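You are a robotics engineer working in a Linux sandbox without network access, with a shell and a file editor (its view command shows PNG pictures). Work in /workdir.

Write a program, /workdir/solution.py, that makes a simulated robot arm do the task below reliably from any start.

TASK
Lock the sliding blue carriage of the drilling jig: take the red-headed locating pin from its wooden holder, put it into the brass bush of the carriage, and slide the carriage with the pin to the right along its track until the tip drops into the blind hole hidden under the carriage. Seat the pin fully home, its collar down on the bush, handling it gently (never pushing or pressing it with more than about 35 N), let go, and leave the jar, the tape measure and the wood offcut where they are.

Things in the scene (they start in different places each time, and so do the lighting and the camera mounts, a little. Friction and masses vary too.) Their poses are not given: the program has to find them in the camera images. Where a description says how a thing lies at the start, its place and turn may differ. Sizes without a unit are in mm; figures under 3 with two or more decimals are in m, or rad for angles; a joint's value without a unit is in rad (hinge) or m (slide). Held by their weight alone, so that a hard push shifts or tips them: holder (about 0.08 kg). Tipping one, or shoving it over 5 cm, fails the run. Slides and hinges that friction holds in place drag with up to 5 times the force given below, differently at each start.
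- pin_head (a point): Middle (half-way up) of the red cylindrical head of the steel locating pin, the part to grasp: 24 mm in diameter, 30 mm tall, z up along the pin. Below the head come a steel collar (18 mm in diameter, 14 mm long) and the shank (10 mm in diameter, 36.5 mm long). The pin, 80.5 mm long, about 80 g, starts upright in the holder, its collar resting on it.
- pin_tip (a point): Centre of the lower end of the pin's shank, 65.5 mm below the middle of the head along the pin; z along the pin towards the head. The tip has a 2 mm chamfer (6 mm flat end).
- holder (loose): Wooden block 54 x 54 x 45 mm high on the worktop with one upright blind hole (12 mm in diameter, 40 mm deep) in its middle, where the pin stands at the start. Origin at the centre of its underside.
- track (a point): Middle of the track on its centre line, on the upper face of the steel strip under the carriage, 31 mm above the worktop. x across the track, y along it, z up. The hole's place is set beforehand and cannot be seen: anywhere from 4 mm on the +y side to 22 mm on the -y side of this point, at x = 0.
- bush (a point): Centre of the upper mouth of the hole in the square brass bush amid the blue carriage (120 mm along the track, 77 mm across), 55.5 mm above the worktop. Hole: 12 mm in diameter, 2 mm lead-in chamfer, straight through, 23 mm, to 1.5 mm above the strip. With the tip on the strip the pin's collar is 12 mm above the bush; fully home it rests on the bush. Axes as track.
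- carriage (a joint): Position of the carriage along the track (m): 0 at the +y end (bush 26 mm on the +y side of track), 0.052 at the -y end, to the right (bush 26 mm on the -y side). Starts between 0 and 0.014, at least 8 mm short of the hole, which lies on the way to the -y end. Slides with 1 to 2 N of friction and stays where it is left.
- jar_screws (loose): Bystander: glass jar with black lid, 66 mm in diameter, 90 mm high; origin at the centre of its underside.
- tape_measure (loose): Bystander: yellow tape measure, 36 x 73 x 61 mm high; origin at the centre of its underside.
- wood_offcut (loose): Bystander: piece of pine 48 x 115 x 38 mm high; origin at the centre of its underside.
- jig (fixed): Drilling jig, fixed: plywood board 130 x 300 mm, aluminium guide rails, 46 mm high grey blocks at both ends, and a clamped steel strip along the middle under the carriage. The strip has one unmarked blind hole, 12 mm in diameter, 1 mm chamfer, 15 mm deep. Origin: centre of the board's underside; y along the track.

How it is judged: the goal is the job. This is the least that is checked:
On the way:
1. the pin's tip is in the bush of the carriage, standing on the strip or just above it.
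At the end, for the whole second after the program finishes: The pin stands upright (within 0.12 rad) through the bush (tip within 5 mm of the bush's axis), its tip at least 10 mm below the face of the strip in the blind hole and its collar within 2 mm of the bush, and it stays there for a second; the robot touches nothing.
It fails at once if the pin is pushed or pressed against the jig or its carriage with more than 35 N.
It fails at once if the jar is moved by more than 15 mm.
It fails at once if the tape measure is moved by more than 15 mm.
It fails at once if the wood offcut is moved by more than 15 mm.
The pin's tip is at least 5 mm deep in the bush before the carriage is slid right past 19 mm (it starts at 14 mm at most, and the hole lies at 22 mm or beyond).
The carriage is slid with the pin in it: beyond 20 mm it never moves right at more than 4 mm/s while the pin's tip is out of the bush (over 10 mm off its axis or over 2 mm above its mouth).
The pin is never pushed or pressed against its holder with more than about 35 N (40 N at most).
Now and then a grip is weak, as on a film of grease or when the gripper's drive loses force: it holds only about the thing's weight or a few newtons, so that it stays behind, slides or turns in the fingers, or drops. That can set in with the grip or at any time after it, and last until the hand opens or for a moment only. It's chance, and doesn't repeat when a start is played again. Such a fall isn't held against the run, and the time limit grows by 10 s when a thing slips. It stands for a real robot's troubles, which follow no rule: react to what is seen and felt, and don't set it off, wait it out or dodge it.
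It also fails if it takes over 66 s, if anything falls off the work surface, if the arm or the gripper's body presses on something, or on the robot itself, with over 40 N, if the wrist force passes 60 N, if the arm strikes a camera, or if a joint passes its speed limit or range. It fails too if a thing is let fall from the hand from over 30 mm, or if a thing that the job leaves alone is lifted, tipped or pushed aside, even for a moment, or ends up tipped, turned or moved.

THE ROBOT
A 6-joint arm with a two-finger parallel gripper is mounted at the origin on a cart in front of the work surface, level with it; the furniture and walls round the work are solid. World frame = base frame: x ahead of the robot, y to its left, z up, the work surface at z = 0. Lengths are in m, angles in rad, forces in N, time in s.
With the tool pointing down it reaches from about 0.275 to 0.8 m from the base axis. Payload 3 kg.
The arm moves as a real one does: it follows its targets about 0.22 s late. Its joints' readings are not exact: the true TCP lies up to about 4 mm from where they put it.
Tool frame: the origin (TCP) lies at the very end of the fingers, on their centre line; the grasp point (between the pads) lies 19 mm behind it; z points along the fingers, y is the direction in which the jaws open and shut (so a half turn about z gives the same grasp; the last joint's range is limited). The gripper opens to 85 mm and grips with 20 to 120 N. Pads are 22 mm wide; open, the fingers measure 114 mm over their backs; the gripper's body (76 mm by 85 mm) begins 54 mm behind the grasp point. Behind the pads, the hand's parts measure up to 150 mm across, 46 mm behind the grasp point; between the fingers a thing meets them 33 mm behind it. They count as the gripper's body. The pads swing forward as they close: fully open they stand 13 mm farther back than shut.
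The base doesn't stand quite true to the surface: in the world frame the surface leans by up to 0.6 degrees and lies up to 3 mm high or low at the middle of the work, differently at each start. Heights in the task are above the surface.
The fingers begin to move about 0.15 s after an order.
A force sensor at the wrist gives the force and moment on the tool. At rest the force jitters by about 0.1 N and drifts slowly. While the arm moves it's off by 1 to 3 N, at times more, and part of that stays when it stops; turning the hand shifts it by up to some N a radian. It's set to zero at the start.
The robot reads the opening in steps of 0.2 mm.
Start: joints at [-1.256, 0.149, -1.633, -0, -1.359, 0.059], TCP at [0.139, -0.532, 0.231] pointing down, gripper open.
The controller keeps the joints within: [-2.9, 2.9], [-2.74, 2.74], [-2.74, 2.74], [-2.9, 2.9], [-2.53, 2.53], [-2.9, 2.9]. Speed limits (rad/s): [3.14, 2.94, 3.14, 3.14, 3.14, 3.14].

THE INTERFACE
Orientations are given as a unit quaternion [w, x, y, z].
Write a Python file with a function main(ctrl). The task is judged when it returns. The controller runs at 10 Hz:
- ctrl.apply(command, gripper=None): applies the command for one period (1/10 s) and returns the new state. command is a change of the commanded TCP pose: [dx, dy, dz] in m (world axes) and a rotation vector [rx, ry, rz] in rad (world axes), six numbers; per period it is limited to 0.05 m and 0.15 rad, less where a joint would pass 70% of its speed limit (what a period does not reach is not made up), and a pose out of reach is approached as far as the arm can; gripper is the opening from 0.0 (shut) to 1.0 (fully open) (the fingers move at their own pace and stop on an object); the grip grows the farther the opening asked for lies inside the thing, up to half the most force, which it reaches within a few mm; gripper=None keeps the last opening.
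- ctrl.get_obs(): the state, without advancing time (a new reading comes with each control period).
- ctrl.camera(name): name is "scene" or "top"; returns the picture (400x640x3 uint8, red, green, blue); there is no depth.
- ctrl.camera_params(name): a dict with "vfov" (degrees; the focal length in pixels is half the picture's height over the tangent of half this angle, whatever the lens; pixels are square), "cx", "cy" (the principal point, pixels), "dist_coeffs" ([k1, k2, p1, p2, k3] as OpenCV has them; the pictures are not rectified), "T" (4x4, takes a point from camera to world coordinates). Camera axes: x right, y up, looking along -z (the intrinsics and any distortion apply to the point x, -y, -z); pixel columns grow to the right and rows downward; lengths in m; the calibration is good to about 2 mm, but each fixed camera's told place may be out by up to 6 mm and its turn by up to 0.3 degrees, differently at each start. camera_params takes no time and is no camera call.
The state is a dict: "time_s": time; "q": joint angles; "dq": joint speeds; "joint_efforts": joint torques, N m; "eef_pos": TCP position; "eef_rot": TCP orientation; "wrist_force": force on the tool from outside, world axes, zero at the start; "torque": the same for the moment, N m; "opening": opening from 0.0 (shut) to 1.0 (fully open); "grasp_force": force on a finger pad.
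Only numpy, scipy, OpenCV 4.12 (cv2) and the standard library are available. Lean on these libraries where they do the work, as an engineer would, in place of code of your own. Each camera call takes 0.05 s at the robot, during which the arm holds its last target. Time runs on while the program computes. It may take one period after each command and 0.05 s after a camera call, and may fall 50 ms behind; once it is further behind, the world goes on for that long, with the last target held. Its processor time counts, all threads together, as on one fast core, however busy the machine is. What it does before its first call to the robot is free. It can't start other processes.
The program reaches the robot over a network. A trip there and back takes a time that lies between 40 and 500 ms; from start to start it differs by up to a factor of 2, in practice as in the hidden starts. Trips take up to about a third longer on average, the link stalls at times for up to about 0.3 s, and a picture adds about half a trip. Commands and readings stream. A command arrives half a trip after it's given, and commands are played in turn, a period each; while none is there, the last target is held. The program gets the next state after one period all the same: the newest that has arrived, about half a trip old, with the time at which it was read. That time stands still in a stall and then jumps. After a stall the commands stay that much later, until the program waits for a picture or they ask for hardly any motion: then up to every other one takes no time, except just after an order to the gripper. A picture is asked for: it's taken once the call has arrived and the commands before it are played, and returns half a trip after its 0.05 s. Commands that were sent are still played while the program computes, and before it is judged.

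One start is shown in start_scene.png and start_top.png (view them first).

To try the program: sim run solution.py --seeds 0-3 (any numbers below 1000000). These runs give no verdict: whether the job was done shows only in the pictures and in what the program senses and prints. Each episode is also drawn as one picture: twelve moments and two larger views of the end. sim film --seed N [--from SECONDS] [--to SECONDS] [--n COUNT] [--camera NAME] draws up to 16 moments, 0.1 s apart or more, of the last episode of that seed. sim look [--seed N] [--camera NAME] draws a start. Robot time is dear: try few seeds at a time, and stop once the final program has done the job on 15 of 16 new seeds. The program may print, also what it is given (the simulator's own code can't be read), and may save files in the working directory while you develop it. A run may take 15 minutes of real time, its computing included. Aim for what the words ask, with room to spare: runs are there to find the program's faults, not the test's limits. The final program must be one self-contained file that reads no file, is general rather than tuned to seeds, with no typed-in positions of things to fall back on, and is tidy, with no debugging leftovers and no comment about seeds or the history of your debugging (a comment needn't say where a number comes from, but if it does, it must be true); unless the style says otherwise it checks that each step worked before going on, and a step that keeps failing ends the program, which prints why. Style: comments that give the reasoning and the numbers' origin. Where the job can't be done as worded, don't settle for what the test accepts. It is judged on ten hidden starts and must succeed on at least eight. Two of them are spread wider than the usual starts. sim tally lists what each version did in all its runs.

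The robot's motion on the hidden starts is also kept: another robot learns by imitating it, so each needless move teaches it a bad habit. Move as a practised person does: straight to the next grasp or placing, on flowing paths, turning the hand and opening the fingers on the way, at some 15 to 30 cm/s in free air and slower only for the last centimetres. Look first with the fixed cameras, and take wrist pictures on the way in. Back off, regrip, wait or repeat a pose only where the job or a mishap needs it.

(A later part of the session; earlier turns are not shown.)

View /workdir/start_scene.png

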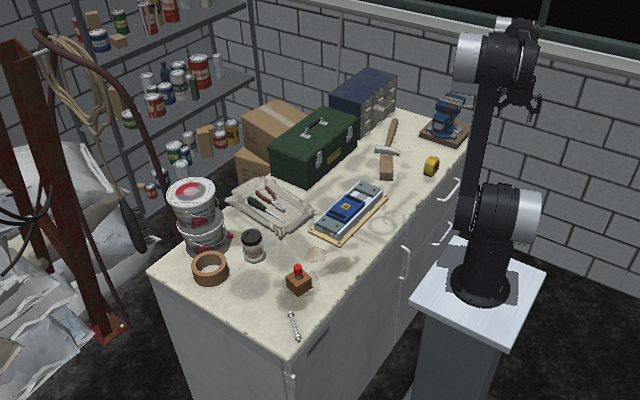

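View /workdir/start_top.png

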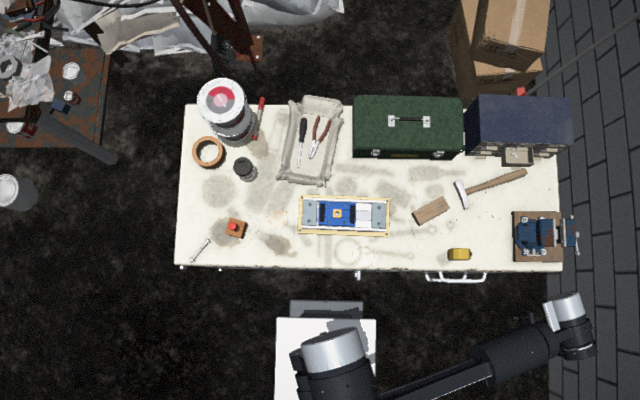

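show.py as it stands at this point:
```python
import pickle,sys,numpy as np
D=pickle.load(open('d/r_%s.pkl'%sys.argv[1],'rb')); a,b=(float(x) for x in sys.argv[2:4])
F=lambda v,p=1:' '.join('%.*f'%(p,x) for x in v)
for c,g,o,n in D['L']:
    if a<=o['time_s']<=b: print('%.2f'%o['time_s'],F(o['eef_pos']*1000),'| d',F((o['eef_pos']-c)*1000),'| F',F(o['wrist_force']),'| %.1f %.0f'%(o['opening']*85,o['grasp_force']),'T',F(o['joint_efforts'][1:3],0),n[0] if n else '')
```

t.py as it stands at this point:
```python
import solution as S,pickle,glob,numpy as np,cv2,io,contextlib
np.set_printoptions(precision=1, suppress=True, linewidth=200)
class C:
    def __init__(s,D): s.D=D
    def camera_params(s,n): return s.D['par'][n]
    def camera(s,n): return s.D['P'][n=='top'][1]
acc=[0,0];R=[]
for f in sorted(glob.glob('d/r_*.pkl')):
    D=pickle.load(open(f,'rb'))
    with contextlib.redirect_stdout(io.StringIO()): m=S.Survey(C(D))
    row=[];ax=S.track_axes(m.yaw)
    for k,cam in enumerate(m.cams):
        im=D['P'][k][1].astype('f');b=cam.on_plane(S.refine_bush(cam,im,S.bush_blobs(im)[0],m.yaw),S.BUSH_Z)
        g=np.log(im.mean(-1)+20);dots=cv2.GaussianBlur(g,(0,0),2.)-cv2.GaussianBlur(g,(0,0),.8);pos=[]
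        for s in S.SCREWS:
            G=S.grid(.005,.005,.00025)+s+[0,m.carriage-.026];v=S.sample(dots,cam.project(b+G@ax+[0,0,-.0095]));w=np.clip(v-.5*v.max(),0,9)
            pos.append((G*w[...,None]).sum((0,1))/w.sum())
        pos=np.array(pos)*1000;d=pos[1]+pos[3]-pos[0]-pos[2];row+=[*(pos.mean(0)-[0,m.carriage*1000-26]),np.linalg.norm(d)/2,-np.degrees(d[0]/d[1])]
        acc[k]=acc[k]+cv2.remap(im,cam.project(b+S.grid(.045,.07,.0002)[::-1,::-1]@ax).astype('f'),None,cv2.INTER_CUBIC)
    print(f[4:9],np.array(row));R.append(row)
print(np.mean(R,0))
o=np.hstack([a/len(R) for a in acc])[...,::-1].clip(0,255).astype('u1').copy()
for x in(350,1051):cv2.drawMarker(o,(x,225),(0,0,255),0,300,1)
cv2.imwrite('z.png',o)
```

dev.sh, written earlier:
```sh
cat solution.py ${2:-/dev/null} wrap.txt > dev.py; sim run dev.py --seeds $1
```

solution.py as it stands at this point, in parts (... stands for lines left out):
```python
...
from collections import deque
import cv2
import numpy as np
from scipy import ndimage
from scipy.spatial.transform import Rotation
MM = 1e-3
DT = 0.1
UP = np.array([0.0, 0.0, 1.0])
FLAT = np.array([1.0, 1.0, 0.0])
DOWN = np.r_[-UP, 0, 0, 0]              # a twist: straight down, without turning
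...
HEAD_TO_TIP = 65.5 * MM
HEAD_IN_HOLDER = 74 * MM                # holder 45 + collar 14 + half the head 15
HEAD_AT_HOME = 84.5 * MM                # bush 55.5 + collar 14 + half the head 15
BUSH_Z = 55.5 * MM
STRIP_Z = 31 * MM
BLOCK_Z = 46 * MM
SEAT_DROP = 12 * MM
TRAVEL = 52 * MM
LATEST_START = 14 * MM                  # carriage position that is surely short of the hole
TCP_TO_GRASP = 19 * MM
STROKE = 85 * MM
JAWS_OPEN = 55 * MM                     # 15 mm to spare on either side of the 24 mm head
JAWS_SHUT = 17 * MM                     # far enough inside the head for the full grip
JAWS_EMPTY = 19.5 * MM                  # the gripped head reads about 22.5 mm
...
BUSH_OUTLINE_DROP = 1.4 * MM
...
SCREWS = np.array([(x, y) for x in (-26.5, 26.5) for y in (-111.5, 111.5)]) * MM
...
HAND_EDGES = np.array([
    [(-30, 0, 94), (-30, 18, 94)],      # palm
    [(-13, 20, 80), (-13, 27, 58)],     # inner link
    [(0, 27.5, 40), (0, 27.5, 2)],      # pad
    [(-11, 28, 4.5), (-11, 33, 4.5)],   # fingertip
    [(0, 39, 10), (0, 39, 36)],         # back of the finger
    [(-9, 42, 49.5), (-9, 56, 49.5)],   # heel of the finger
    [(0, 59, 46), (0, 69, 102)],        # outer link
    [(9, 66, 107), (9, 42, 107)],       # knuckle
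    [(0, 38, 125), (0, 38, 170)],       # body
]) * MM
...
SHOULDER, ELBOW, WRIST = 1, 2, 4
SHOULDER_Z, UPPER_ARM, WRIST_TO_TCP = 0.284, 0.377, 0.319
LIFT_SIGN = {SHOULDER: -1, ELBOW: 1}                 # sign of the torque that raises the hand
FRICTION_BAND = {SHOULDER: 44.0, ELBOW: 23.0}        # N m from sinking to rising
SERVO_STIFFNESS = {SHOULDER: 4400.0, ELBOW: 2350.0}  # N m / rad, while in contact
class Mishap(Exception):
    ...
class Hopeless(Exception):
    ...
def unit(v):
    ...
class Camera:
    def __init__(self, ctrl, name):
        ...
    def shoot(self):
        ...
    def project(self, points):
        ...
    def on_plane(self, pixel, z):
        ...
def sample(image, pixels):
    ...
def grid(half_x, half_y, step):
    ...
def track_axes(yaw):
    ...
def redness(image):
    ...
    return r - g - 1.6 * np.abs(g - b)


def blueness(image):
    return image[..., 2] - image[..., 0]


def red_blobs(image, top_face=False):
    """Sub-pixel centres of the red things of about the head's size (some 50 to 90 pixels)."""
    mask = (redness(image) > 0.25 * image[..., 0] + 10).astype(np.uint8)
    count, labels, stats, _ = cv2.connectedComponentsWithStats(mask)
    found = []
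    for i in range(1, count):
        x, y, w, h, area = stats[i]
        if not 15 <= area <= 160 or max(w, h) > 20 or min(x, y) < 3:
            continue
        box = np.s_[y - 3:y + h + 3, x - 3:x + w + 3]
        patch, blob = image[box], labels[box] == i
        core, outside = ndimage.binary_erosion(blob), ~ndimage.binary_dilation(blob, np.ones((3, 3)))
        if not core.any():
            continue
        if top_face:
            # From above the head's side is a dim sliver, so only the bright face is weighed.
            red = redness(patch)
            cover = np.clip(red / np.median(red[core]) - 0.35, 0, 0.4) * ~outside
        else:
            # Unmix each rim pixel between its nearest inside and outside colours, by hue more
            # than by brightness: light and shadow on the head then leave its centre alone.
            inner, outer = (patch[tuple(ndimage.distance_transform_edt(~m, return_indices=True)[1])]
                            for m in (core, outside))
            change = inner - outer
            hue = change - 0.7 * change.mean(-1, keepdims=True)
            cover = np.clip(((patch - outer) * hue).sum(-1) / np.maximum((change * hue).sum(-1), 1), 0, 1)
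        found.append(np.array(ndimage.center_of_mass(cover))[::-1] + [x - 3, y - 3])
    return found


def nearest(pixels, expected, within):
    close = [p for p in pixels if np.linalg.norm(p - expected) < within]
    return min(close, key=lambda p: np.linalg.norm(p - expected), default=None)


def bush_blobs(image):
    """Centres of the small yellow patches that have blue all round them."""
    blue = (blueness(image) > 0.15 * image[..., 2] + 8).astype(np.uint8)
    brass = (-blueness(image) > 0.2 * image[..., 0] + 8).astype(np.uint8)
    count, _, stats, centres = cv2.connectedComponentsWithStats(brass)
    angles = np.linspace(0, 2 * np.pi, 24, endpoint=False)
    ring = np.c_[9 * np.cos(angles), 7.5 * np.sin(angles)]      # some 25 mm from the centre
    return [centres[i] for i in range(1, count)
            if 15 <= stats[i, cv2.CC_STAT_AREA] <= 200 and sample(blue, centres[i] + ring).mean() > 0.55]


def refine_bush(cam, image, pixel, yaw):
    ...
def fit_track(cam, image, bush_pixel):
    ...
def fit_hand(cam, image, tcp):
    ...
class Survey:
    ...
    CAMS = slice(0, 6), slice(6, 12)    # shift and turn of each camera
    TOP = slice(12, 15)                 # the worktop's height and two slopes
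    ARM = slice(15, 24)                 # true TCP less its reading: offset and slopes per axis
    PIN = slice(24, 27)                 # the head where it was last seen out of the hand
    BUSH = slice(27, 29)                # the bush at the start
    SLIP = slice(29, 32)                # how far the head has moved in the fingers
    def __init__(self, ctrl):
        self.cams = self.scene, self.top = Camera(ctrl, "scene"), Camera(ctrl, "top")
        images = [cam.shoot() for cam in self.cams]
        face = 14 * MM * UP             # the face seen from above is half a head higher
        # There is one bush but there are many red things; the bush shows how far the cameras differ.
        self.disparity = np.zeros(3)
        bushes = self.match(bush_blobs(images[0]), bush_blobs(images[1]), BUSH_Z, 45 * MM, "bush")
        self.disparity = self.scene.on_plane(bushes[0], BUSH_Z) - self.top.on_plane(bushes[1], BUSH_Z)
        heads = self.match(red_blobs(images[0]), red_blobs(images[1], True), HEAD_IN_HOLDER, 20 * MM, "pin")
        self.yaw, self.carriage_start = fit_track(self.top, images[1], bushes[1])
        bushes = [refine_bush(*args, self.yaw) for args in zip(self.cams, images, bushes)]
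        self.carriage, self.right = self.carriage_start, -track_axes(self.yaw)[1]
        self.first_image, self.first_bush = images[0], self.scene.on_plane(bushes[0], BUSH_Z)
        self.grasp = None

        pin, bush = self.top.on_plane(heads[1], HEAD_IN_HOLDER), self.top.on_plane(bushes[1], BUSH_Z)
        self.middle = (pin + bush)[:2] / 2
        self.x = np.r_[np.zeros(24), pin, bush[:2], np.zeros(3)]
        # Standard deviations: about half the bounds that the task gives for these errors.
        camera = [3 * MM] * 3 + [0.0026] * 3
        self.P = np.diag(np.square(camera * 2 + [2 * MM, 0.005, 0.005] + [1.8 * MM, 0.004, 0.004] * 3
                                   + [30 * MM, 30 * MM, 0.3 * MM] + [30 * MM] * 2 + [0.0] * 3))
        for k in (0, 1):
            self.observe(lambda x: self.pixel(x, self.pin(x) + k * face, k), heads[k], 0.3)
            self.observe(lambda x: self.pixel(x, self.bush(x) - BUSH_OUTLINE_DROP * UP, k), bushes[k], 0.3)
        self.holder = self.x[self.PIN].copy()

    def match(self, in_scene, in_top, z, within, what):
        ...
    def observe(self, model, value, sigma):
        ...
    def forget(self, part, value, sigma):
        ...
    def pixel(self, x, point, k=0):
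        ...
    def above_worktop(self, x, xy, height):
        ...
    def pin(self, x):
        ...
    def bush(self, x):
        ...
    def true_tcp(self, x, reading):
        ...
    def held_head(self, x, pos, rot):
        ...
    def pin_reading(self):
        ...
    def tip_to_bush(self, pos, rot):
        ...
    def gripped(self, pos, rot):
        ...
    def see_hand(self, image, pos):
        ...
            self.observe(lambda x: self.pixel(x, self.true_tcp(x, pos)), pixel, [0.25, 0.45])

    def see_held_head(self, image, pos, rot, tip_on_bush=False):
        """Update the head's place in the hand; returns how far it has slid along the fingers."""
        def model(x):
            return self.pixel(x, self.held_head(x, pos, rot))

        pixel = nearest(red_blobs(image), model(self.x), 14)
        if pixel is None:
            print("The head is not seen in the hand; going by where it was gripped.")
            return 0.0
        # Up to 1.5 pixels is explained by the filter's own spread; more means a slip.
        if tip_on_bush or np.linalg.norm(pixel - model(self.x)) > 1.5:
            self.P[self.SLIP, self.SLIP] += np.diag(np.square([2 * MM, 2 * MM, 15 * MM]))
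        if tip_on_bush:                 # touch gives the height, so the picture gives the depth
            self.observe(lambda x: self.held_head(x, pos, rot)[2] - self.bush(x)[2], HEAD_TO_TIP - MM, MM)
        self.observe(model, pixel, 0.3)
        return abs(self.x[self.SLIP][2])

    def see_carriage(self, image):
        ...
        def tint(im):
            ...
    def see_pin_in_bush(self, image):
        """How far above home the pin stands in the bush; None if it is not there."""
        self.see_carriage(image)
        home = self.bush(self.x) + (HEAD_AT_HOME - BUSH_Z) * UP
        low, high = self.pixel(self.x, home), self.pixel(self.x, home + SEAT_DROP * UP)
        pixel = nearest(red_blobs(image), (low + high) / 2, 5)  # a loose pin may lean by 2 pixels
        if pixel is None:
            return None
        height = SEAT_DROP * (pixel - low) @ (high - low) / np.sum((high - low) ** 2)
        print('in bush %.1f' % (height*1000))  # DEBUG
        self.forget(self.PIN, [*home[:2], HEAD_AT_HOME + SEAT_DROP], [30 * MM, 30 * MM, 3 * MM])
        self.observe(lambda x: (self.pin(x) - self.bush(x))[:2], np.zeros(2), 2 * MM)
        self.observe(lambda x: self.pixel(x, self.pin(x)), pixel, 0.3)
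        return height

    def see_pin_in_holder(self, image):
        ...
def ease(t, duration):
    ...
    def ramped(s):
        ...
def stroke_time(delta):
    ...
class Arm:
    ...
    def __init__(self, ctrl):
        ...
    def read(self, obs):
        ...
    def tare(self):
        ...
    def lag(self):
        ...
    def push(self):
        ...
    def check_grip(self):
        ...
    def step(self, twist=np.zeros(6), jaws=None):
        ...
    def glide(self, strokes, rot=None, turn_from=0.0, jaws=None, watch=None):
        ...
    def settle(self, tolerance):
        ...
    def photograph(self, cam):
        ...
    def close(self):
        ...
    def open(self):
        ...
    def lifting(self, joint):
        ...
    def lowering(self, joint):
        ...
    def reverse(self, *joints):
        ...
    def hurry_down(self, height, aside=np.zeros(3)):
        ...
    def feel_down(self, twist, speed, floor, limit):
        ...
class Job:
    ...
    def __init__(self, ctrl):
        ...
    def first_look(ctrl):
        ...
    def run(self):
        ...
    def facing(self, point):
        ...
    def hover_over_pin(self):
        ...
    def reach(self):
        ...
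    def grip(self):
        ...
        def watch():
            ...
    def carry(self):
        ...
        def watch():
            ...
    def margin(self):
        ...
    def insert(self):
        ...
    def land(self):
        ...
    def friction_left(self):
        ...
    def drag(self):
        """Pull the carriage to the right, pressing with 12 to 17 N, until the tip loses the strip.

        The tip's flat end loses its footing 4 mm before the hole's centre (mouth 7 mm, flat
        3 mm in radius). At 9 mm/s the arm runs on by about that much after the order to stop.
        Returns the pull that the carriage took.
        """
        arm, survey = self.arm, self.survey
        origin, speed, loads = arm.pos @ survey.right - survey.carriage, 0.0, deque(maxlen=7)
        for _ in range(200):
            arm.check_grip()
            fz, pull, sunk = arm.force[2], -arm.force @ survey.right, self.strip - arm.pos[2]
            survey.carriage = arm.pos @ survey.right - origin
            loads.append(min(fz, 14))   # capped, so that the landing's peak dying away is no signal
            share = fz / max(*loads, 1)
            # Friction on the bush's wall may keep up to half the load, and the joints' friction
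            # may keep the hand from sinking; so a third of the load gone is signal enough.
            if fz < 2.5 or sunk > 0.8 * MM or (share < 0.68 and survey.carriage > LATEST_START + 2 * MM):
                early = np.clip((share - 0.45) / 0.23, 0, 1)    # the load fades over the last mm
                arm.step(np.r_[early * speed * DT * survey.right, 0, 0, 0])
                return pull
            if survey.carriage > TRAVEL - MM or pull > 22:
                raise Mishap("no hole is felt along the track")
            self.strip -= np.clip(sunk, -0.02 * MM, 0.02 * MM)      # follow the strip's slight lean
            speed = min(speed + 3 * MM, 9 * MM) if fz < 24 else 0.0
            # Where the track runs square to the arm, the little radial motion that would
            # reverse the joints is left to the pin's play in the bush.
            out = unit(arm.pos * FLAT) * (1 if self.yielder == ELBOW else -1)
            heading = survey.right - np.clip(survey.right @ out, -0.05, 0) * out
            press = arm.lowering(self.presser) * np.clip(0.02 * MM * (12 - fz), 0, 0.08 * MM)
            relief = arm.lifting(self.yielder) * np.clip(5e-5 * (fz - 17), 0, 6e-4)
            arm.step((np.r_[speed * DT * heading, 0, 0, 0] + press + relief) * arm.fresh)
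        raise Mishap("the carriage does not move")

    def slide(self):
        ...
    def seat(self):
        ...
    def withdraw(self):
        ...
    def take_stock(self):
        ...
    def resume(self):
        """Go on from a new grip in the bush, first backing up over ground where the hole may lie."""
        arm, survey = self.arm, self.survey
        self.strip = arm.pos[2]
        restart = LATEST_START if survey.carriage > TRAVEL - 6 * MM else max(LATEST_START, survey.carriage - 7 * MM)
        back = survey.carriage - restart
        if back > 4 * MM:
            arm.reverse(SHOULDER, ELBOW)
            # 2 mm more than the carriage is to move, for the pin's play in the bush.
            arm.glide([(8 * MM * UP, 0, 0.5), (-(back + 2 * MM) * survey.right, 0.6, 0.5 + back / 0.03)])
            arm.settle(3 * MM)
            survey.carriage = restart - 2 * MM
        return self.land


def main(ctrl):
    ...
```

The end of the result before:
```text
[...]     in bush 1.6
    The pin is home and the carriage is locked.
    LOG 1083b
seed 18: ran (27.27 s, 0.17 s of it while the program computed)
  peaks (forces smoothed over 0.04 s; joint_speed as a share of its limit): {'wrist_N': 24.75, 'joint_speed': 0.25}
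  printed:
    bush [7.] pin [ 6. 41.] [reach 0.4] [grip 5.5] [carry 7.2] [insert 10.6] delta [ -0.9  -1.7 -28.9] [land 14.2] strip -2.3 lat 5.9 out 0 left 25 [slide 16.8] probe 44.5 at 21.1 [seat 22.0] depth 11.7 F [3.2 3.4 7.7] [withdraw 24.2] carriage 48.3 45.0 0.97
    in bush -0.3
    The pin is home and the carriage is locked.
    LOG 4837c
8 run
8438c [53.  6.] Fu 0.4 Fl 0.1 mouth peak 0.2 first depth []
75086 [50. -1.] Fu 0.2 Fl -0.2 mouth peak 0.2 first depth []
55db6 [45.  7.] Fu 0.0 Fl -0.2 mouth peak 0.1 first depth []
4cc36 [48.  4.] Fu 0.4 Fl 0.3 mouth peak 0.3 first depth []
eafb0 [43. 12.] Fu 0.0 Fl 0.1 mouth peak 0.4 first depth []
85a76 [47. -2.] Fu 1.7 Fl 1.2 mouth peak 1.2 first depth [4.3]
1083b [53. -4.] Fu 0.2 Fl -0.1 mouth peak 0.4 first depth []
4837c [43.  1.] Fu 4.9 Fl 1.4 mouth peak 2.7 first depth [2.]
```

```bash
cd /workdir; cat > pv.py <<'E'
import solution as S,pickle,sys,numpy as np,cv2
class C:
    def __init__(s,D): s.D=D
    def camera_params(s,n): return s.D['par'][n]
rows=[]
for key in sys.argv[1:]:
    D=pickle.load(open('d/r_%s.pkl'%key,'rb'));cam=S.Camera(C(D),'scene');a=[];b=[]
    for n,im,o in D['P'][2:9]:
        if n!='scene':continue
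        x,y=cam.project(o['eef_pos']).astype(int);f=im.astype('f');w=im[y-20:y+30,x-20:x+20,::-1]
        t=cv2.resize(w,None,fx=5,fy=5,interpolation=0)
        for p in S.red_blobs(f): cv2.circle(t,tuple(((p-[x-20,y-20]+.5)*5).astype(int).tolist()),2,(0,255,0),-1)
        a.append(t)
        if key==sys.argv[1]:print(n,o['time_s'],im[y-7 if len(a)==2 else y+10,x-6:x+6].tolist() if len(a) in(2,3) else '')
    rows.append(np.hstack(a+[a[0]*0]*(7-len(a))))
cv2.imwrite('z.png',np.vstack(rows))
E
python3 pv.py 4cc36 4837c; python3 show.py 4cc36 24.5 33 | awk 'NR%2'
```

View /workdir/z.png

```text
scene 5.45 
scene 10.3 [[72, 71, 67], [89, 90, 87], [84, 88, 84], [84, 70, 64], [105, 75, 68], [110, 75, 70], [114, 75, 68], [113, 75, 69], [107, 74, 67], [101, 74, 67], [88, 76, 70], [87, 91, 88]]
scene 23.1667 [[178, 175, 158], [180, 179, 160], [164, 156, 141], [126, 96, 89], [109, 48, 43], [124, 57, 52], [127, 59, 53], [124, 60, 54], [117, 57, 54], [103, 54, 50], [78, 58, 52], [59, 62, 56]]
scene 23.7167 
scene 38.6167 
scene 40.1417 
24.52 477.0 12.1 112.5 | d 2.9 -2.5 33.0 | F 0.0 0.2 0.3 | 55.0 0 T 7 7 grip
24.72 474.7 13.4 90.6 | d 0.5 -1.1 12.3 | F -0.4 -0.4 0.7 | 55.0 0 T -2 8 grip
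24.93 474.3 14.0 81.1 | d 0.1 -0.6 2.8 | F -0.0 0.3 -0.2 | 55.0 0 T -3 7 close
25.12 474.4 14.1 79.6 | d 0.3 -0.5 1.3 | F -0.2 0.2 0.1 | 54.5 0 T 0 7 close
25.32 474.4 14.1 79.2 | d 0.2 -0.5 0.9 | F -0.3 -0.1 -0.0 | 26.8 0 T 1 7 close
25.52 474.4 14.1 79.3 | d -5.1 -0.7 -5.7 | F -3.2 -0.8 13.5 | 21.9 59 T 2 6 resume
25.73 474.4 14.1 79.2 | d -5.1 -0.7 -10.8 | F -1.2 -0.8 1.4 | 22.2 48 T -14 13 resume
25.93 474.5 14.1 79.5 | d -0.6 -0.5 -7.9 | F -1.1 0.6 -1.1 | 23.6 8 T -53 33 resume
26.12 475.7 14.2 85.4 | d 0.6 -0.5 -2.1 | F 0.3 -0.2 -1.0 | 21.5 60 T -42 29 resume
26.32 475.2 14.1 87.2 | d -0.4 -3.3 -0.2 | F -0.2 -0.1 -0.7 | 21.5 60 T -44 30 resume
26.52 475.3 14.7 87.8 | d -1.0 -7.2 0.4 | F -0.1 0.1 -1.0 | 21.5 60 T -42 30 resume
26.73 475.1 17.7 88.2 | d -1.5 -5.8 0.8 | F -2.9 -7.1 -3.9 | 21.5 60 T -31 34 resume
26.93 474.6 20.2 88.5 | d -1.9 -3.2 1.1 | F -5.0 -13.4 -4.8 | 21.5 60 T -25 36 settle
27.12 474.5 21.1 88.6 | d -2.1 -2.4 1.1 | F -5.7 -14.7 -5.3 | 21.5 60 T -23 37 settle
27.31 474.4 21.2 88.6 | d -2.1 -2.3 1.2 | F -5.7 -15.0 -5.6 | 21.5 60 T -23 37 settle
27.52 474.4 21.2 88.6 | d -2.2 -2.3 1.1 | F -5.8 -15.0 -5.5 | 21.5 60 T -23 37 settle
27.72 474.4 21.2 88.6 | d -2.1 -2.3 1.2 | F -5.8 -15.1 -5.7 | 21.5 60 T -23 37 settle
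27.92 474.4 21.2 88.6 | d -2.2 -2.3 1.2 | F -5.8 -15.1 -5.6 | 21.5 60 T -23 37 settle
28.12 474.4 21.2 88.6 | d -2.1 -2.3 1.2 | F -5.8 -15.1 -5.7 | 21.5 60 T -23 37 settle
28.32 474.4 21.2 88.6 | d -2.1 -2.3 1.2 | F -5.7 -15.2 -5.7 | 21.5 60 T -23 37 settle
28.52 474.4 21.2 88.6 | d -3.4 -2.3 -1.5 | F -5.8 -14.9 -5.7 | 21.5 60 T -24 37 feel_down
28.73 474.5 21.2 88.6 | d -2.3 -2.3 1.8 | F -5.7 -15.1 -5.6 | 21.5 60 T -47 35 feel_down
28.92 474.4 21.2 88.6 | d -2.3 -2.3 2.4 | F -5.7 -15.1 -5.5 | 21.5 60 T -42 32 feel_down
29.08 474.5 21.2 88.6 | d -2.2 -2.3 3.0 | F -5.8 -14.9 -5.7 | 21.5 60 T -31 29 feel_down
29.08 474.5 21.2 88.6 | d -2.2 -2.3 3.3 | F -5.8 -14.9 -5.7 | 21.5 60 T -31 29 feel_down
29.52 474.4 21.2 88.6 | d -2.2 -2.3 3.6 | F -5.8 -15.1 -5.6 | 21.5 60 T -28 24 feel_down
29.73 474.6 21.2 88.6 | d -2.0 -2.3 4.2 | F -7.4 -15.4 -4.6 | 21.5 60 T -28 22 feel_down
29.93 475.1 21.3 88.6 | d -1.4 -2.2 4.8 | F -8.7 -13.3 0.8 | 21.5 61 T -28 19 feel_down
30.07 475.2 21.3 88.6 | d -1.4 -2.2 5.4 | F -9.4 -13.4 1.2 | 21.5 61 T -28 17 feel_down
30.32 475.6 21.4 88.6 | d -0.9 -2.1 6.0 | F -12.3 -14.2 2.6 | 21.5 62 T -28 13 feel_down
30.52 475.8 21.4 88.4 | d -0.7 -2.1 6.4 | F -13.3 -14.8 7.5 | 21.5 62 T -28 12 feel_down
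30.73 475.8 21.4 87.9 | d -0.6 -2.1 6.5 | F -13.4 -15.2 8.6 | 21.5 62 T -28 11 feel_down
30.93 475.8 21.4 87.3 | d -0.6 -2.1 6.5 | F -13.5 -15.8 8.6 | 21.5 62 T -28 11 feel_down
31.12 475.7 21.3 86.6 | d -0.7 -2.1 6.4 | F -13.5 -15.8 8.8 | 21.5 62 T -27 12 feel_down
31.32 475.6 21.4 86.1 | d -0.7 -2.1 6.5 | F -13.3 -16.1 8.9 | 21.5 62 T -27 12 feel_down
31.42 475.6 21.3 85.8 | d -0.7 -2.1 6.8 | F -13.4 -16.3 9.1 | 21.5 62 T -27 12 feel_down
31.72 475.5 21.3 84.9 | d -0.8 -2.2 6.2 | F -13.6 -16.9 8.7 | 21.5 62 T -27 12 feel_down
31.93 475.5 21.3 84.4 | d -0.8 -2.2 6.3 | F -13.7 -17.3 9.3 | 21.5 63 T -27 12 feel_down
32.12 475.4 21.3 83.9 | d -0.8 -2.2 6.4 | F -13.7 -17.0 9.5 | 21.5 63 T -27 12 feel_down
32.32 475.4 21.3 83.4 | d -0.8 -2.2 6.5 | F -14.2 -17.6 10.7 | 21.5 63 T -26 12 feel_down
32.50 475.4 21.3 83.2 | d -1.4 -2.2 4.9 | F -15.4 -18.1 16.1 | 21.5 64 T -26 10 land
32.58 475.5 21.3 83.1 | d -1.3 -1.3 4.7 | F -16.0 -18.3 18.9 | 21.5 64 T -26 9 drag
32.92 475.6 21.3 82.9 | d -1.3 -1.4 4.3 | F -17.8 -19.1 26.1 | 21.5 65 T -39 7 drag
```

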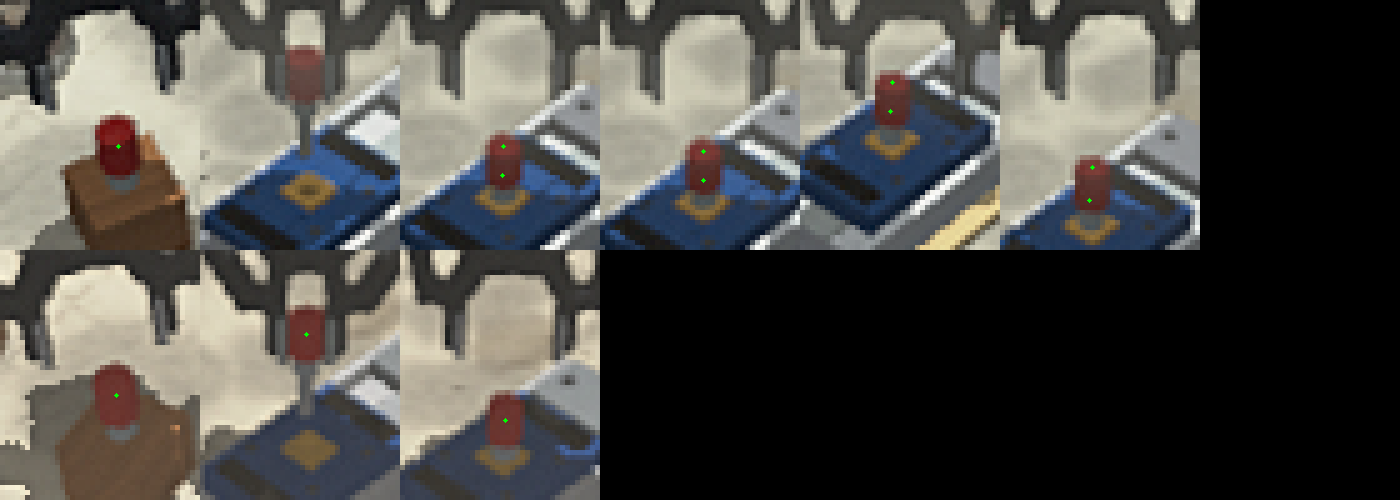

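```bash
cd /workdir; python3 - <<'E'
s=open('solution.py').read()
def rep(a,b,n=1):
    global s
    assert s.count(a)==n,(a,s.count(a))
    s=s.replace(a,b)
def cut(a,b,new):
    global s
    i=s.index(a);j=s.index(b,i);s=s[:i]+new+s[j:]
cut("def red_blobs(","def nearest(",'''def head_area(cam, pixel):
    """How many pixels the upright head (24 mm across, 30 mm tall) covers at about its height."""
    ray = cam.on_plane(pixel, HEAD_AT_HOME) - cam.pos
    steep = abs(unit(ray)[2])
    outline = np.pi * (12 * MM) ** 2 * steep + 24 * MM * 30 * MM * np.sqrt(1 - steep ** 2)
    return outline * cam.K[0, 0] ** 2 / (ray @ ray)


def blob_centre(patch, blob, top_face):
    """Sub-pixel centre of a red blob, or of its bright face only if it is seen from above."""
    core, outside = ndimage.binary_erosion(blob), ~ndimage.binary_dilation(blob, np.ones((3, 3)))
    if top_face:
        red = redness(patch)
        cover = np.clip(red / np.median(red[core]) - 0.35, 0, 0.4) * ~outside
    else:
        # Unmix each rim pixel between its nearest inside and outside colours, by hue more than
        # by brightness: light and shadow on the head then leave its centre alone.
        inner, outer = (patch[tuple(ndimage.distance_transform_edt(~m, return_indices=True)[1])]
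                        for m in (core, outside))
        change = inner - outer
        hue = change - 0.7 * change.mean(-1, keepdims=True)
        cover = np.clip(((patch - outer) * hue).sum(-1) / np.maximum((change * hue).sum(-1), 1), 0, 1)
    return np.array(ndimage.center_of_mass(cover))[::-1]


def red_blobs(cam, image):
    """Centres of the red things of the head's size and shape.

    Shade and haze leave the head anything from 25 to 200 in redness, so several thresholds
    are tried, and each thing is taken at the one that gives it the size nearest the head's.
    """
    red, candidates = cv2.GaussianBlur(redness(image), (0, 0), 0.5), []
    for threshold in (6, 12, 20, 32, 50):
        _, labels, stats, centres = cv2.connectedComponentsWithStats((red > threshold).astype(np.uint8))
        for i in np.flatnonzero(stats[:, cv2.CC_STAT_AREA] > 25):
            x, y, w, h, area = stats[i]
            if max(w, h) > 18 or min(w, h) < 5 or area < 0.6 * w * h or min(x, y) < 3:
                continue
            misfit = abs(np.log(area / head_area(cam, centres[i])))
            box = np.s_[y - 3:y + h + 3, x - 3:x + w + 3]
            if misfit < 0.55:
                candidates.append((misfit, centres[i], box, labels[box] == i))
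    found = []
    for _, centre, box, blob in sorted(candidates, key=lambda c: c[0]):
        if nearest(found, centre, 6) is None:
            found.append(blob_centre(image[box], blob, cam.name == "top") + [box[1].start, box[0].start])
    return found


''')
rep('self.match(red_blobs(images[0]), red_blobs(images[1], True), HEAD','self.match(*map(red_blobs, self.cams, images), HEAD')
rep('self.match(bush_blobs(images[0]), bush_blobs(images[1]), BUSH','self.match(*map(bush_blobs, images), BUSH')
rep("red_blobs(image)","red_blobs(self.scene, image)",3)
rep('''    blue = (blueness(image) > 0.15 * image[..., 2] + 8).astype(np.uint8)
    brass = (-blueness(image) > 0.2 * image[..., 0] + 8).astype(np.uint8)
''','''    tint = blueness(image)
    blue, brass = (tint > 10).astype(np.uint8), (tint < -15).astype(np.uint8)
''')
rep("if survey.carriage > TRAVEL - MM or pull > 22:\n                raise Mishap(\"no hole is felt along the track\")\n",
"if survey.carriage > TRAVEL - MM:\n                raise Mishap(\"no hole is felt along the track\")\n            if pull > 21 or np.linalg.norm(arm.force) > 30:     # it should take up to 10 N, the tip 4 N\n                raise Mishap(\"the carriage resists\")\n")
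cut("            # 2 mm more than the carriage","            survey.carriage = restart",'''            # 2 mm more than the carriage is to move, for the pin's play in the bush.
            arm.glide([(8 * MM * UP, 0, 0.5), (-(back + 2 * MM) * survey.right, 0.6, 0.8 + back / 0.02)],
                      watch=watch)
            arm.settle(3 * MM)
            watch()
''')
rep("        back = survey.carriage - restart\n","""        back = survey.carriage - restart

        def watch():
            if np.linalg.norm(arm.force[:2]) > 14:
                raise Mishap("the carriage does not slide back")

""")
open('solution.py','w').write(s)
E
cat > rp.py <<'E'
import solution as S,pickle,glob,numpy as np,cv2,io,contextlib,time,sys
np.set_printoptions(precision=1, suppress=True, linewidth=200)
class C:
    def __init__(s,D,f): s.D=D;s.f=f
    def camera_params(s,n): return s.D['par'][n]
    def camera(s,n): return s.f(s.D['P'][n=='top'][1])
def replay(D,f=lambda i:i):
    L=D['L'];ti=[r[2]['time_s'] for r in L if 'insert' in r[3]]
    La=[r[2] for r in L if 'land' in r[3]]
    if not ti or not La: return
    R=lambda o:S.Rotation.from_quat(np.roll(o['eef_rot'],-1));F=lambda p:f(p[1]).astype('f')
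    with contextlib.redirect_stdout(io.StringIO()) as out:
        m=S.Survey(C(D,f));m.see_hand(F(D['P'][2]),D['P'][2][2]['eef_pos'])
        pre=[p for p in D['P'] if p[2]['time_s']<ti[0]]
        for p in pre[3:-1]: assert m.see_pin_in_holder(F(p))
        g=[r[2] for r in L if 'close' in r[3] and r[2]['time_s']<ti[0]][-1];m.gripped(g['eef_pos'],R(g))
        o=pre[-1][2];m.see_held_head(F(pre[-1]),o['eef_pos'],R(o));aim=o['eef_pos']+m.tip_to_bush(o['eef_pos'],R(o))
        La=[q for q in La if q['time_s']<La[0]['time_s']+4];h=m.see_pin_in_bush(F([p for p in D['P'] if p[2]['time_s']>ti[0]][0]))
    return np.r_[aim*1000,(La[-1]['eef_pos'][2]-aim[2]+.0245)*1000,np.nan if h is None else h*1000,np.degrees(m.yaw),(np.hypot(*g['eef_pos'][:2])-np.hypot(*aim[:2]))*1000,m.x[14]*1000],[l for l in('not seen','unclear') if l in out.getvalue()]
def haze(a,g): return lambda i:(cv2.GaussianBlur(i,(0,0),.6)*(1-a)+a*g).astype('u1')
if __name__=='__main__':
  A=[]
  for f in sorted(glob.glob('d/r_*.pkl')):
    D=pickle.load(open(f,'rb'));t=time.time();r=replay(D)
    if not r: continue
    print(f[4:9],*r,'%.2f'%(time.time()-t),end=' ');A.append(r[0])
    for hz in(haze(.35,130),haze(.55,130)):
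        try: q=replay(D,hz);print((q[0]-r[0])[[0,1,2,4,5]],q[1],end=' ')
        except Exception as e: print('FAIL',e,end=' ')
    print()
  A=np.array(A);print(np.nanmean(A,0),np.nanstd(A,0),np.corrcoef(A[:,[3,6,7]].T)[0]*10)
E
python3 rp.py
```

```text
0c706 [540.8 -31.3 102.2  -1.2   0.6 -10.7 -68.4   2.9] [] 0.23 [-0.1 -0.1  0.1  0.1 -0.2] [] [ 0.   0.   0.2  0.1 -0.2] [] 
1083b [530.3 -43.4 102.5  -1.4   1.   -4.3  -0.    3.1] [] 0.14 [ 0.3 -0.   0.3 -0.3  0.2] [] [ 0.  -0.   0.1  0.7 -0. ] [] 
1928b [463.9  74.1 101.5  -0.3   2.2   8.4  47.6   0.3] [] 0.13 [ 0.2 -0.1  0.2  0.1 -0.1] [] [ 0.2 -0.1  0.3  0.  -0.1] [] 
282db [457.9 -37.6 100.1  -1.    0.8   2.6 168.    2.4] [] 0.14 [ 0.1  0.1  0.2  0.4 -0.1] [] [ 0.   0.2  0.1 -0.2 -0.1] [] 
4837c [430.9  10.4 103.6  -2.4   0.1 -11.9 226.3   1.6] [] 0.13 [-0.1  0.   0.2 -0.4  0. ] [] [-0.2  0.1  0.2 -0.4  0. ] [] 
4cc36 [478.8  36.7 103.6  -0.6   0.6  -9.4 153.2  -1.9] [] 0.13 [-0.1  0.2 -0.2  0.5  0. ] [] [-0.3  0.3 -0.4  0.4  0.1] [] 
55db6 [446.2  66.  105.8  -0.8   1.5  10.5 261.2  -0.3] [] 0.14 [ 0.1 -0.   0.  -0.2  0. ] [] [ 0.3 -0.2 -0.  -0.1  0. ] [] 
75086 [504.   -8.6 101.1  -0.1   1.2  -3.5  80.1   2.8] [] 0.17 [0.  0.1 0.1 0.4 0. ] [] [0.  0.1 0.1 0.6 0. ] [] 
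79caa [524.  -27.  102.5  -1.7  -0.1 -14.  128.    3.5] [] 0.17 [ 0.1  0.1  0.2 -0.2 -0.2] [] [ 0.1 -0.   0.2 -0.1  0. ] [] 
8123b [421.9 -97.8 102.5   0.3   1.3 -13.8  99.7  -0.2] [] 0.19 [ 0.1  0.   0.1 -0.   0. ] [] [-0.  -0.1  0.  -0.   0.1] [] 
8438c [533.9  55.9 101.1  -1.1   1.6  -7.   72.7   1.6] [] 0.16 [-0.   0.1  0.2  0.1 -0.1] [] [-0.1  0.1  0.1  0.2 -0.1] [] 
85a76 [465.8 -19.2 102.5  -2.1   0.2 -12.9  43.9   4. ] [] 0.16 [ 0.1 -0.1 -0.1  0.2  0.1] [] [ 0.2 -0.3  0.3  0.4  0. ] [] 
93ecd [440.7  85.5 103.7   1.1   3.    7.9 158.   -3.1] [] 0.16 [-0.2  0.2 -0.   1.1  0. ] [] [-0.1  0.3 -0.1  0.9  0. ] [] 
a1022 [432.7 -31.9 104.9  -0.7   2.1  12.8  91.9   0.2] [] 0.19 [ 0.   0.3 -0.2  0.5  0.2] [] [ 0.   0.3 -0.2  0.4  0.3] [] 
a56e2 [489.7 -48.5 101.5  -1.3   1.2  -7.6  54.7   4.6] [] 0.19 [ 0.2 -0.2  0.5 -0.2  0.2] [] [ 0.4 -0.1  0.5 -0.1  0. ] [] 
eafb0 [431.5 118.2 102.3   0.    1.2  -4.1 202.4   0.8] [] 0.11 [0.1 0.2 0.1 0.3 0.1] [] [0.1 0.1 0.2 0.3 0. ] [] 
ee73c [539.2  12.5 103.   -0.4   0.5 -12.1 141.5  -2.1] [] 0.14 [ 0.4 -0.3  0.1  0.4  0.1] [] [ 0.5 -0.4  0.5  0.1  0.1] [] 
f120c [514.6 -21.7 102.   -1.9   0.1  -6.2  16.2   2.3] [] 0.12 [ 0.1 -0.1  0.1 -0.3 -0.3] [] [ 0.3 -0.1  0.2  0.4 -0.1] [] 
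[480.4   5.1 102.6  -0.9   1.1  -4.2 104.3   1.2] [41.1 54.9  1.3  0.9  0.8  8.6 81.6  2.1] [10.   2.  -6.9]
```

```bash
cd /workdir; cat > t.py <<'E'
import rp,pickle,glob,numpy as np,types
src=open('solution.py').read();Ds=[pickle.load(open(f,'rb')) for f in sorted(glob.glob('d/r_*.pkl'))]
for face,sg in[(14,.3),(15,.3),(15,.5),(15,.8),(15,1.5)]:
    t=src.replace('face = 14 * MM','face = %g * MM'%face).replace('heads[k], 0.3','heads[k], (.3,%g)[k]'%sg).replace('bushes[k], 0.3','bushes[k], (.3,%g)[k]'%sg)
    M=types.ModuleType('s');exec(t,M.__dict__);rp.S=M
    A=np.array([r[0] for D in Ds if (r:=rp.replay(D))]);print(face,sg,'%.2f %.2f'%(A[:,3].mean(),A[:,3].std()),A[:,3].min().round(1),A[:,3].max().round(1),A[:,7].mean())
E
python3 t.py
```

```text
14 0.3 -0.87 0.87 -2.4 1.1 1.2487886341712895
15 0.3 -0.92 0.87 -2.5 1.0 1.1134404231820245
15 0.5 -0.88 1.01 -2.5 1.4 1.0183954091937326
15 0.8 -0.85 1.18 -2.7 1.7 0.872393122101346
15 1.5 -0.82 1.38 -2.9 2.1 0.7064288781804577
```

```bash
cd /workdir; sed -i 's/face = 14 \* MM \* UP /face = 15 * MM * UP /' solution.py; cat > inj.txt <<'E'

_step=Arm.step;_read=Arm.read;_ttb=Survey.tip_to_bush
_I={'state':0,'n':0}
def _stage():
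    import sys
    f=sys._getframe();n=[]
    while f: n.append(f.f_code.co_name);f=f.f_back
    return n
def step(self,twist=np.zeros(6),jaws=None):
    if _I['state']==1 and jaws is not None: _I['state']=2
    if _I['state']==0 and STAGE in _stage():
        _I['n']+=1
        if _I['n']>=AFTER: _I['state']=1;jaws=GAP*MM;print('<INJ %.1f>'%self.obs['time_s'],end=' ')
    _step(self,twist,jaws)
def read(self,obs):
    if _I['state']==1 and MASK: obs=dict(obs,grasp_force=59.)
    _read(self,obs)
def ttb(self,pos,rot):
    d=_ttb(self,pos,rot)
    if STAGE=='aim' and 'insert' in _stage() and _I['state']==0: _I['state']=2;d=d+np.array([-4,6.5,0])*MM
    return d
Arm.step=step;Arm.read=read;Survey.tip_to_bush=ttb
E
cat > inj.sh <<'E'
(echo "STAGE,AFTER,GAP,MASK='$2',$3,$4,$5"; cat inj.txt) > inj_cur.txt; echo "== $*"; sh dev.sh $1 inj_cur.txt | grep -v drawn | sed 's/i \[[^]]*\] //g'
E
sh inj.sh 12 aim 0 0 0; sh inj.sh 5 insert 10 23.5 1;  sh inj.sh 8 drag 25 23.5 1; sh inj.sh 10 drag 25 23.5 0; sh inj.sh 7 carry 1 23.95 1
```

```text
== 12 aim 0 0 0
seed 12: ran (30.44 s, 0.23 s of it while the program computed)
  peaks (forces smoothed over 0.04 s; joint_speed as a share of its limit): {'wrist_N': 21.39, 'joint_speed': 0.24}
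  printed:
    bush [9.] pin [  3. 207.] [reach 0.5] [grip 5.5] [carry 7.2] Recovering: the grip has gone weak.
    [take_stock 7.3] carriage 1.0 1.0 1.00
    [grip 8.2] [carry 9.3] [insert 12.5] delta [ -4.4   5.2 -29.4] The tip has missed the bush's mouth; aiming again.
    delta [ 4.1 -7.5 -6.6] [land 19.4] strip -0.3 lat 2.1 out 0 left 16 [slide 21.3] probe 21.5 at 24.3 [seat 25.3] depth 11.7 F [-2.4  6.8  8.3] [withdraw 27.5] carriage 24.9 24.0 0.98
    in bush 1.9
    The pin is home and the carriage is locked.
    LOG 4cc36
1 run
== 5 insert 10 23.5 1
seed 5: ran (29.56 s, 0.23 s of it while the program computed)
  peaks (forces smoothed over 0.04 s; joint_speed as a share of its limit): {'wrist_N': 20.68, 'joint_speed': 0.23}
  printed:
    bush [8.] pin [  4. 297.] [reach 0.8] [grip 5.2] [carry 6.9] Recovering: the grip has gone weak.
    [take_stock 7.2] carriage 9.8 10.0 0.99
    [grip 8.1] [carry 9.5] [insert 12.4] delta [ -1.1  -0.4 -30. ] <INJ 13.3> [land 16.1] strip -2.0 lat 0.8 out 0 left 23 [slide 18.7] probe 16.7 at 20.4 probe 27.8 at 22.8 [seat 24.1] depth 11.7 F [5.5 5.9 9.5] [withdraw 26.4] carriage 32.9 27.5 0.98
    in bush 1.3
    The pin is home and the carriage is locked.
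    LOG f120c
1 run
== 8 drag 25 23.5 1
seed 8: ran (40.44 s, 0.22 s of it while the program computed)
  peaks (forces smoothed over 0.04 s; joint_speed as a share of its limit): {'wrist_N': 18.77, 'joint_speed': 0.24}
  printed:
    bush [10.] pin [  2. 304.] [reach 0.5] [grip 5.0] [carry 6.7] [insert 9.5] delta [ -1.4  -0.4 -31.4] [land 13.2] strip -0.2 lat 0.3 out 1 left -1 [slide 14.8] <INJ 17.2> probe 20.2 at 17.6 probe 24.4 at 18.8 probe 25.5 at 19.4 probe 27.2 at 20.5 probe 28.1 at 21.2 Recovering: the tip is caught on the hole's far rim.
    [take_stock 21.2] carriage 29.6 21.0 0.99
    in bush 16.2
    [grip 22.0] [resume 23.3] [land 25.1] strip -0.1 lat 7.1 out 1 left -1 [slide 30.4] probe 41.6 at 34.9 [seat 35.8] depth 10.7 F [-7.   6.4  9.6] [withdraw 37.6] carriage 44.9 46.0 0.94
    in bush 5.1
    The pin is home and the carriage is locked.
    LOG 1928b
1 run
== 10 drag 25 23.5 0
seed 10: ran (39.23 s, 0.23 s of it while the program computed)
  peaks (forces smoothed over 0.04 s; joint_speed as a share of its limit): {'wrist_N': 28.2, 'joint_speed': 0.26}
  printed:
    bush [  1. 755.] pin [  4. 347.] [reach 0.4] [grip 4.7] [carry 6.4] [insert 9.5] delta [ -0.    0.8 -31. ] [land 13.0] strip -0.8 lat 2.0 out 0 left 6 [slide 15.1] <INJ 17.5> Recovering: the grip has gone weak.
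    [take_stock 17.9] carriage 19.8 19.5 0.98
    in bush 13.6
    [grip 18.8] [resume 20.1] [land 21.7] strip -0.1 lat 13.8 out 0 left 30 [slide 27.8] probe 38.7 at 32.4 [seat 34.1] depth 11.4 F [-9.4 12.4 12.2] [withdraw 36.4] carriage 42.7 42.5 0.97
    in bush 2.9
    The pin is home and the carriage is locked.
    LOG 0c706
1 run
== 7 carry 1 23.95 1
seed 7: ran (47.99 s, 0.32 s of it while the program computed)
  peaks (forces smoothed over 0.04 s; joint_speed as a share of its limit): {'wrist_N': 17.17, 'joint_speed': 0.25}
  printed:
    bush [13.] pin [  7. 274.] [reach 0.4] [grip 4.9] [carry 6.5] <INJ 6.5> The head is not seen in the hand; going by where it was gripped.
    [insert 9.6] delta [ -0.9  -0.4 -30.4] [land 13.5] strip -6.2 lat 0.7 out 0 Recovering: the strip is not felt where it should be.
    [take_stock 17.3] carriage 0.4 0.5 0.97
    [grip 18.2] [carry 22.5] Recovering: the grip has gone weak.
    [take_stock 22.8] carriage 0.5 0.5 1.00
    [grip 23.7] [carry 24.8] Recovering: the grip has gone weak.
    [take_stock 25.1] carriage 0.5 0.5 1.00
    [grip 26.0] [carry 27.2] [insert 30.5] delta [ -0.7   0.2 -30.4] [land 34.1] strip -1.8 lat 1.5 out 0 left 20 [slide 36.5] probe 28.6 at 40.4 [seat 42.3] depth 11.7 F [-2.5  3.7  6.9] [withdraw 45.1] carriage 34.4 32.0 0.95
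    in bush -0.4
    The pin is home and the carriage is locked.
    LOG a56e2
1 run
```

```bash
cd /workdir; python3 show.py 4cc36 6.9 7.7;echo; python3 show.py f120c 6.6 7.6; echo; python3 show.py a56e2 22.2 23.2;echo; python3 show.py a56e2 24.5 25.4; echo;  python3 show.py 55db6 7.2 8.3; python3 pv.py 1928b 0c706 >/dev/null
```

View /workdir/z.png

```text
6.96 512.4 371.8 54.9 | d 0.2 -0.2 0.9 | F 0.1 0.2 0.3 | 40.6 0 T -12 7 close
7.03 512.3 371.7 54.8 | d 0.2 -0.3 0.8 | F 0.0 0.1 0.3 | 30.7 0 T -12 7 close
7.15 512.4 371.8 54.9 | d 0.3 -0.2 0.9 | F -0.0 0.2 10.2 | 22.4 59 T -11 7 close
7.25 512.4 371.8 54.8 | d -4.1 -3.3 -6.8 | F 0.0 0.3 10.5 | 22.4 59 T -11 7 carry
7.35 512.3 371.7 54.7 | d -4.1 -3.4 -9.0 | F 0.3 0.2 -0.1 | 23.3 19 T -12 7 carry
7.44 512.3 371.7 54.7 | d -4.2 -3.4 -9.0 | F -0.1 0.0 -0.2 | 23.6 8 T -25 13 open
7.56 512.3 371.7 54.7 | d -0.6 -0.8 -3.0 | F 0.0 -0.0 -0.4 | 23.6 8 T -49 24 open
7.66 512.3 371.7 54.7 | d -0.6 -0.8 -2.9 | F -0.0 -0.1 -0.0 | 24.0 0 T -65 32 open

6.70 495.9 191.2 55.4 | d 0.3 -0.2 1.0 | F 0.2 -0.1 0.2 | 45.5 0 T -4 6 close
6.80 495.9 191.1 55.2 | d 0.2 -0.3 0.8 | F 0.1 -0.3 0.0 | 30.7 0 T -4 6 close
6.90 495.9 191.1 55.2 | d 0.3 -0.2 0.9 | F -0.4 -0.4 11.1 | 22.4 59 T -4 6 close
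7.00 496.0 191.2 55.3 | d -4.9 -2.2 -6.0 | F -0.3 -0.3 11.4 | 22.4 59 T -4 6 carry
7.09 495.9 191.1 55.1 | d -5.0 -2.3 -8.2 | F 0.3 -0.4 1.6 | 22.4 59 T -4 6 carry
7.17 495.8 191.1 55.1 | d -5.0 -2.3 -13.3 | F -0.1 -0.3 -0.7 | 23.6 9 T -10 9 carry
7.30 495.9 191.1 55.1 | d -0.7 -0.6 -8.0 | F 0.1 -0.3 -0.6 | 23.6 8 T -36 20 open
7.40 495.9 191.1 55.3 | d -0.7 -0.6 -7.8 | F -0.0 -0.9 -0.9 | 23.6 8 T -60 31 open
7.48 497.1 191.7 57.8 | d 0.5 -0.1 -5.3 | F 0.3 -0.3 -0.7 | 23.6 8 T -53 30 open
7.60 497.4 191.8 61.8 | d 0.8 0.1 -1.3 | F 0.0 -0.3 0.0 | 33.0 0 T -46 27 open

22.24 470.0 281.6 55.8 | d 0.3 -0.2 1.1 | F -0.2 0.2 -0.0 | 52.6 0 T -6 6 close
22.33 470.0 281.5 55.6 | d 0.2 -0.2 0.9 | F -0.1 0.1 0.1 | 39.3 0 T -6 6 close
22.44 469.9 281.5 55.5 | d 0.2 -0.2 0.8 | F -0.4 0.2 5.6 | 23.3 18 T -6 6 close
22.54 470.0 281.5 55.6 | d 0.2 -0.2 0.8 | F -0.9 -0.6 9.7 | 22.6 59 T -5 6 close
22.64 470.0 281.5 55.5 | d -4.5 -3.0 -6.2 | F 0.6 0.1 5.9 | 22.6 59 T -5 6 carry
22.72 469.9 281.5 55.5 | d -4.6 -3.1 -8.3 | F 0.2 -0.0 0.7 | 23.3 24 T -5 6 carry
22.83 469.9 281.5 55.5 | d -4.6 -3.1 -13.5 | F -0.0 0.0 -0.3 | 23.8 3 T -24 15 carry
22.94 469.9 281.5 55.5 | d -0.7 -0.7 -8.0 | F -0.2 -0.0 -0.3 | 23.8 3 T -51 25 open
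23.04 470.5 281.9 56.8 | d -0.1 -0.3 -6.7 | F -0.6 -0.5 -1.2 | 23.8 3 T -59 32 open
23.14 471.4 282.5 60.9 | d 0.8 0.3 -2.5 | F -0.3 0.3 0.4 | 26.1 0 T -48 27 open

24.54 471.5 282.6 57.1 | d 0.3 0.2 2.3 | F -0.2 -0.3 0.1 | 55.0 0 T -8 24 close
24.64 471.6 282.6 56.4 | d 0.3 0.3 1.7 | F -0.4 0.1 -0.0 | 50.3 0 T -6 23 close
24.72 471.6 282.6 56.2 | d 0.4 0.3 1.4 | F -0.3 -0.2 0.1 | 39.3 0 T -6 22 close
24.84 471.7 282.7 56.1 | d 0.5 0.4 1.4 | F -0.7 -0.3 7.2 | 22.6 58 T -5 21 close
24.93 471.7 282.7 56.0 | d -4.3 -2.5 -5.7 | F -1.0 -0.8 9.5 | 22.6 59 T -5 21 carry
25.04 471.7 282.7 56.0 | d -4.3 -2.5 -7.8 | F -0.1 -0.8 3.4 | 22.4 59 T -8 22 carry
25.14 471.6 282.6 55.9 | d -4.4 -2.5 -13.0 | F -0.4 -0.2 -0.3 | 23.8 5 T -26 30 carry
25.24 472.3 283.1 56.6 | d 0.2 0.3 -6.9 | F -0.5 -0.5 0.1 | 23.8 3 T -50 31 open
25.34 474.3 284.5 59.1 | d 2.2 1.7 -4.3 | F 0.2 0.7 -0.6 | 23.8 3 T -59 29 open

7.22 562.2 428.0 56.3 | d -0.1 0.3 1.3 | F -0.0 -0.1 0.2 | 55.0 0 T -17 8 close
7.33 562.5 427.7 56.1 | d 0.1 -0.1 1.0 | F 0.0 0.3 0.1 | 46.6 0 T -17 8 close
7.41 562.6 427.5 55.9 | d 0.2 -0.2 0.9 | F 0.1 -0.0 0.0 | 34.4 0 T -17 8 close
7.52 562.6 427.5 55.9 | d 0.3 -0.2 0.9 | F 0.1 0.5 11.0 | 22.4 60 T -17 8 close
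7.61 562.7 427.5 56.0 | d -3.7 -3.3 -7.4 | F 0.1 0.6 8.6 | 22.4 59 T -17 8 carry
7.72 562.6 427.5 55.9 | d -3.8 -3.3 -9.6 | F 0.5 0.8 4.8 | 22.4 59 T -17 8 carry
7.82 562.6 427.4 55.8 | d -3.8 -3.4 -14.8 | F -0.0 0.3 -0.5 | 23.3 20 T -24 11 carry
7.90 562.6 427.5 55.8 | d -0.5 -0.8 -16.7 | F 0.1 0.1 -0.5 | 23.3 19 T -40 19 carry
8.02 562.6 427.4 55.8 | d -0.5 -0.8 -16.8 | F 0.1 0.2 -0.6 | 23.3 19 T -68 31 open
8.11 563.3 428.0 57.7 | d 0.2 -0.2 -14.9 | F -0.0 0.0 -1.3 | 23.3 19 T -75 34 open
8.21 563.6 428.3 64.3 | d 0.6 0.1 -8.3 | F 0.2 0.8 -0.9 | 23.3 19 T -65 30 open
Traceback (most recent call last):
  File "/workdir/pv.py", line 12, in <module>
    for p in S.red_blobs(f): cv2.circle(t,tuple(((p-[x-20,y-20]+.5)*5).astype(int).tolist()),2,(0,255,0),-1)
             ~~~~~~~~~~~^^^
TypeError: red_blobs() missing 1 required positional argument: 'image'
```

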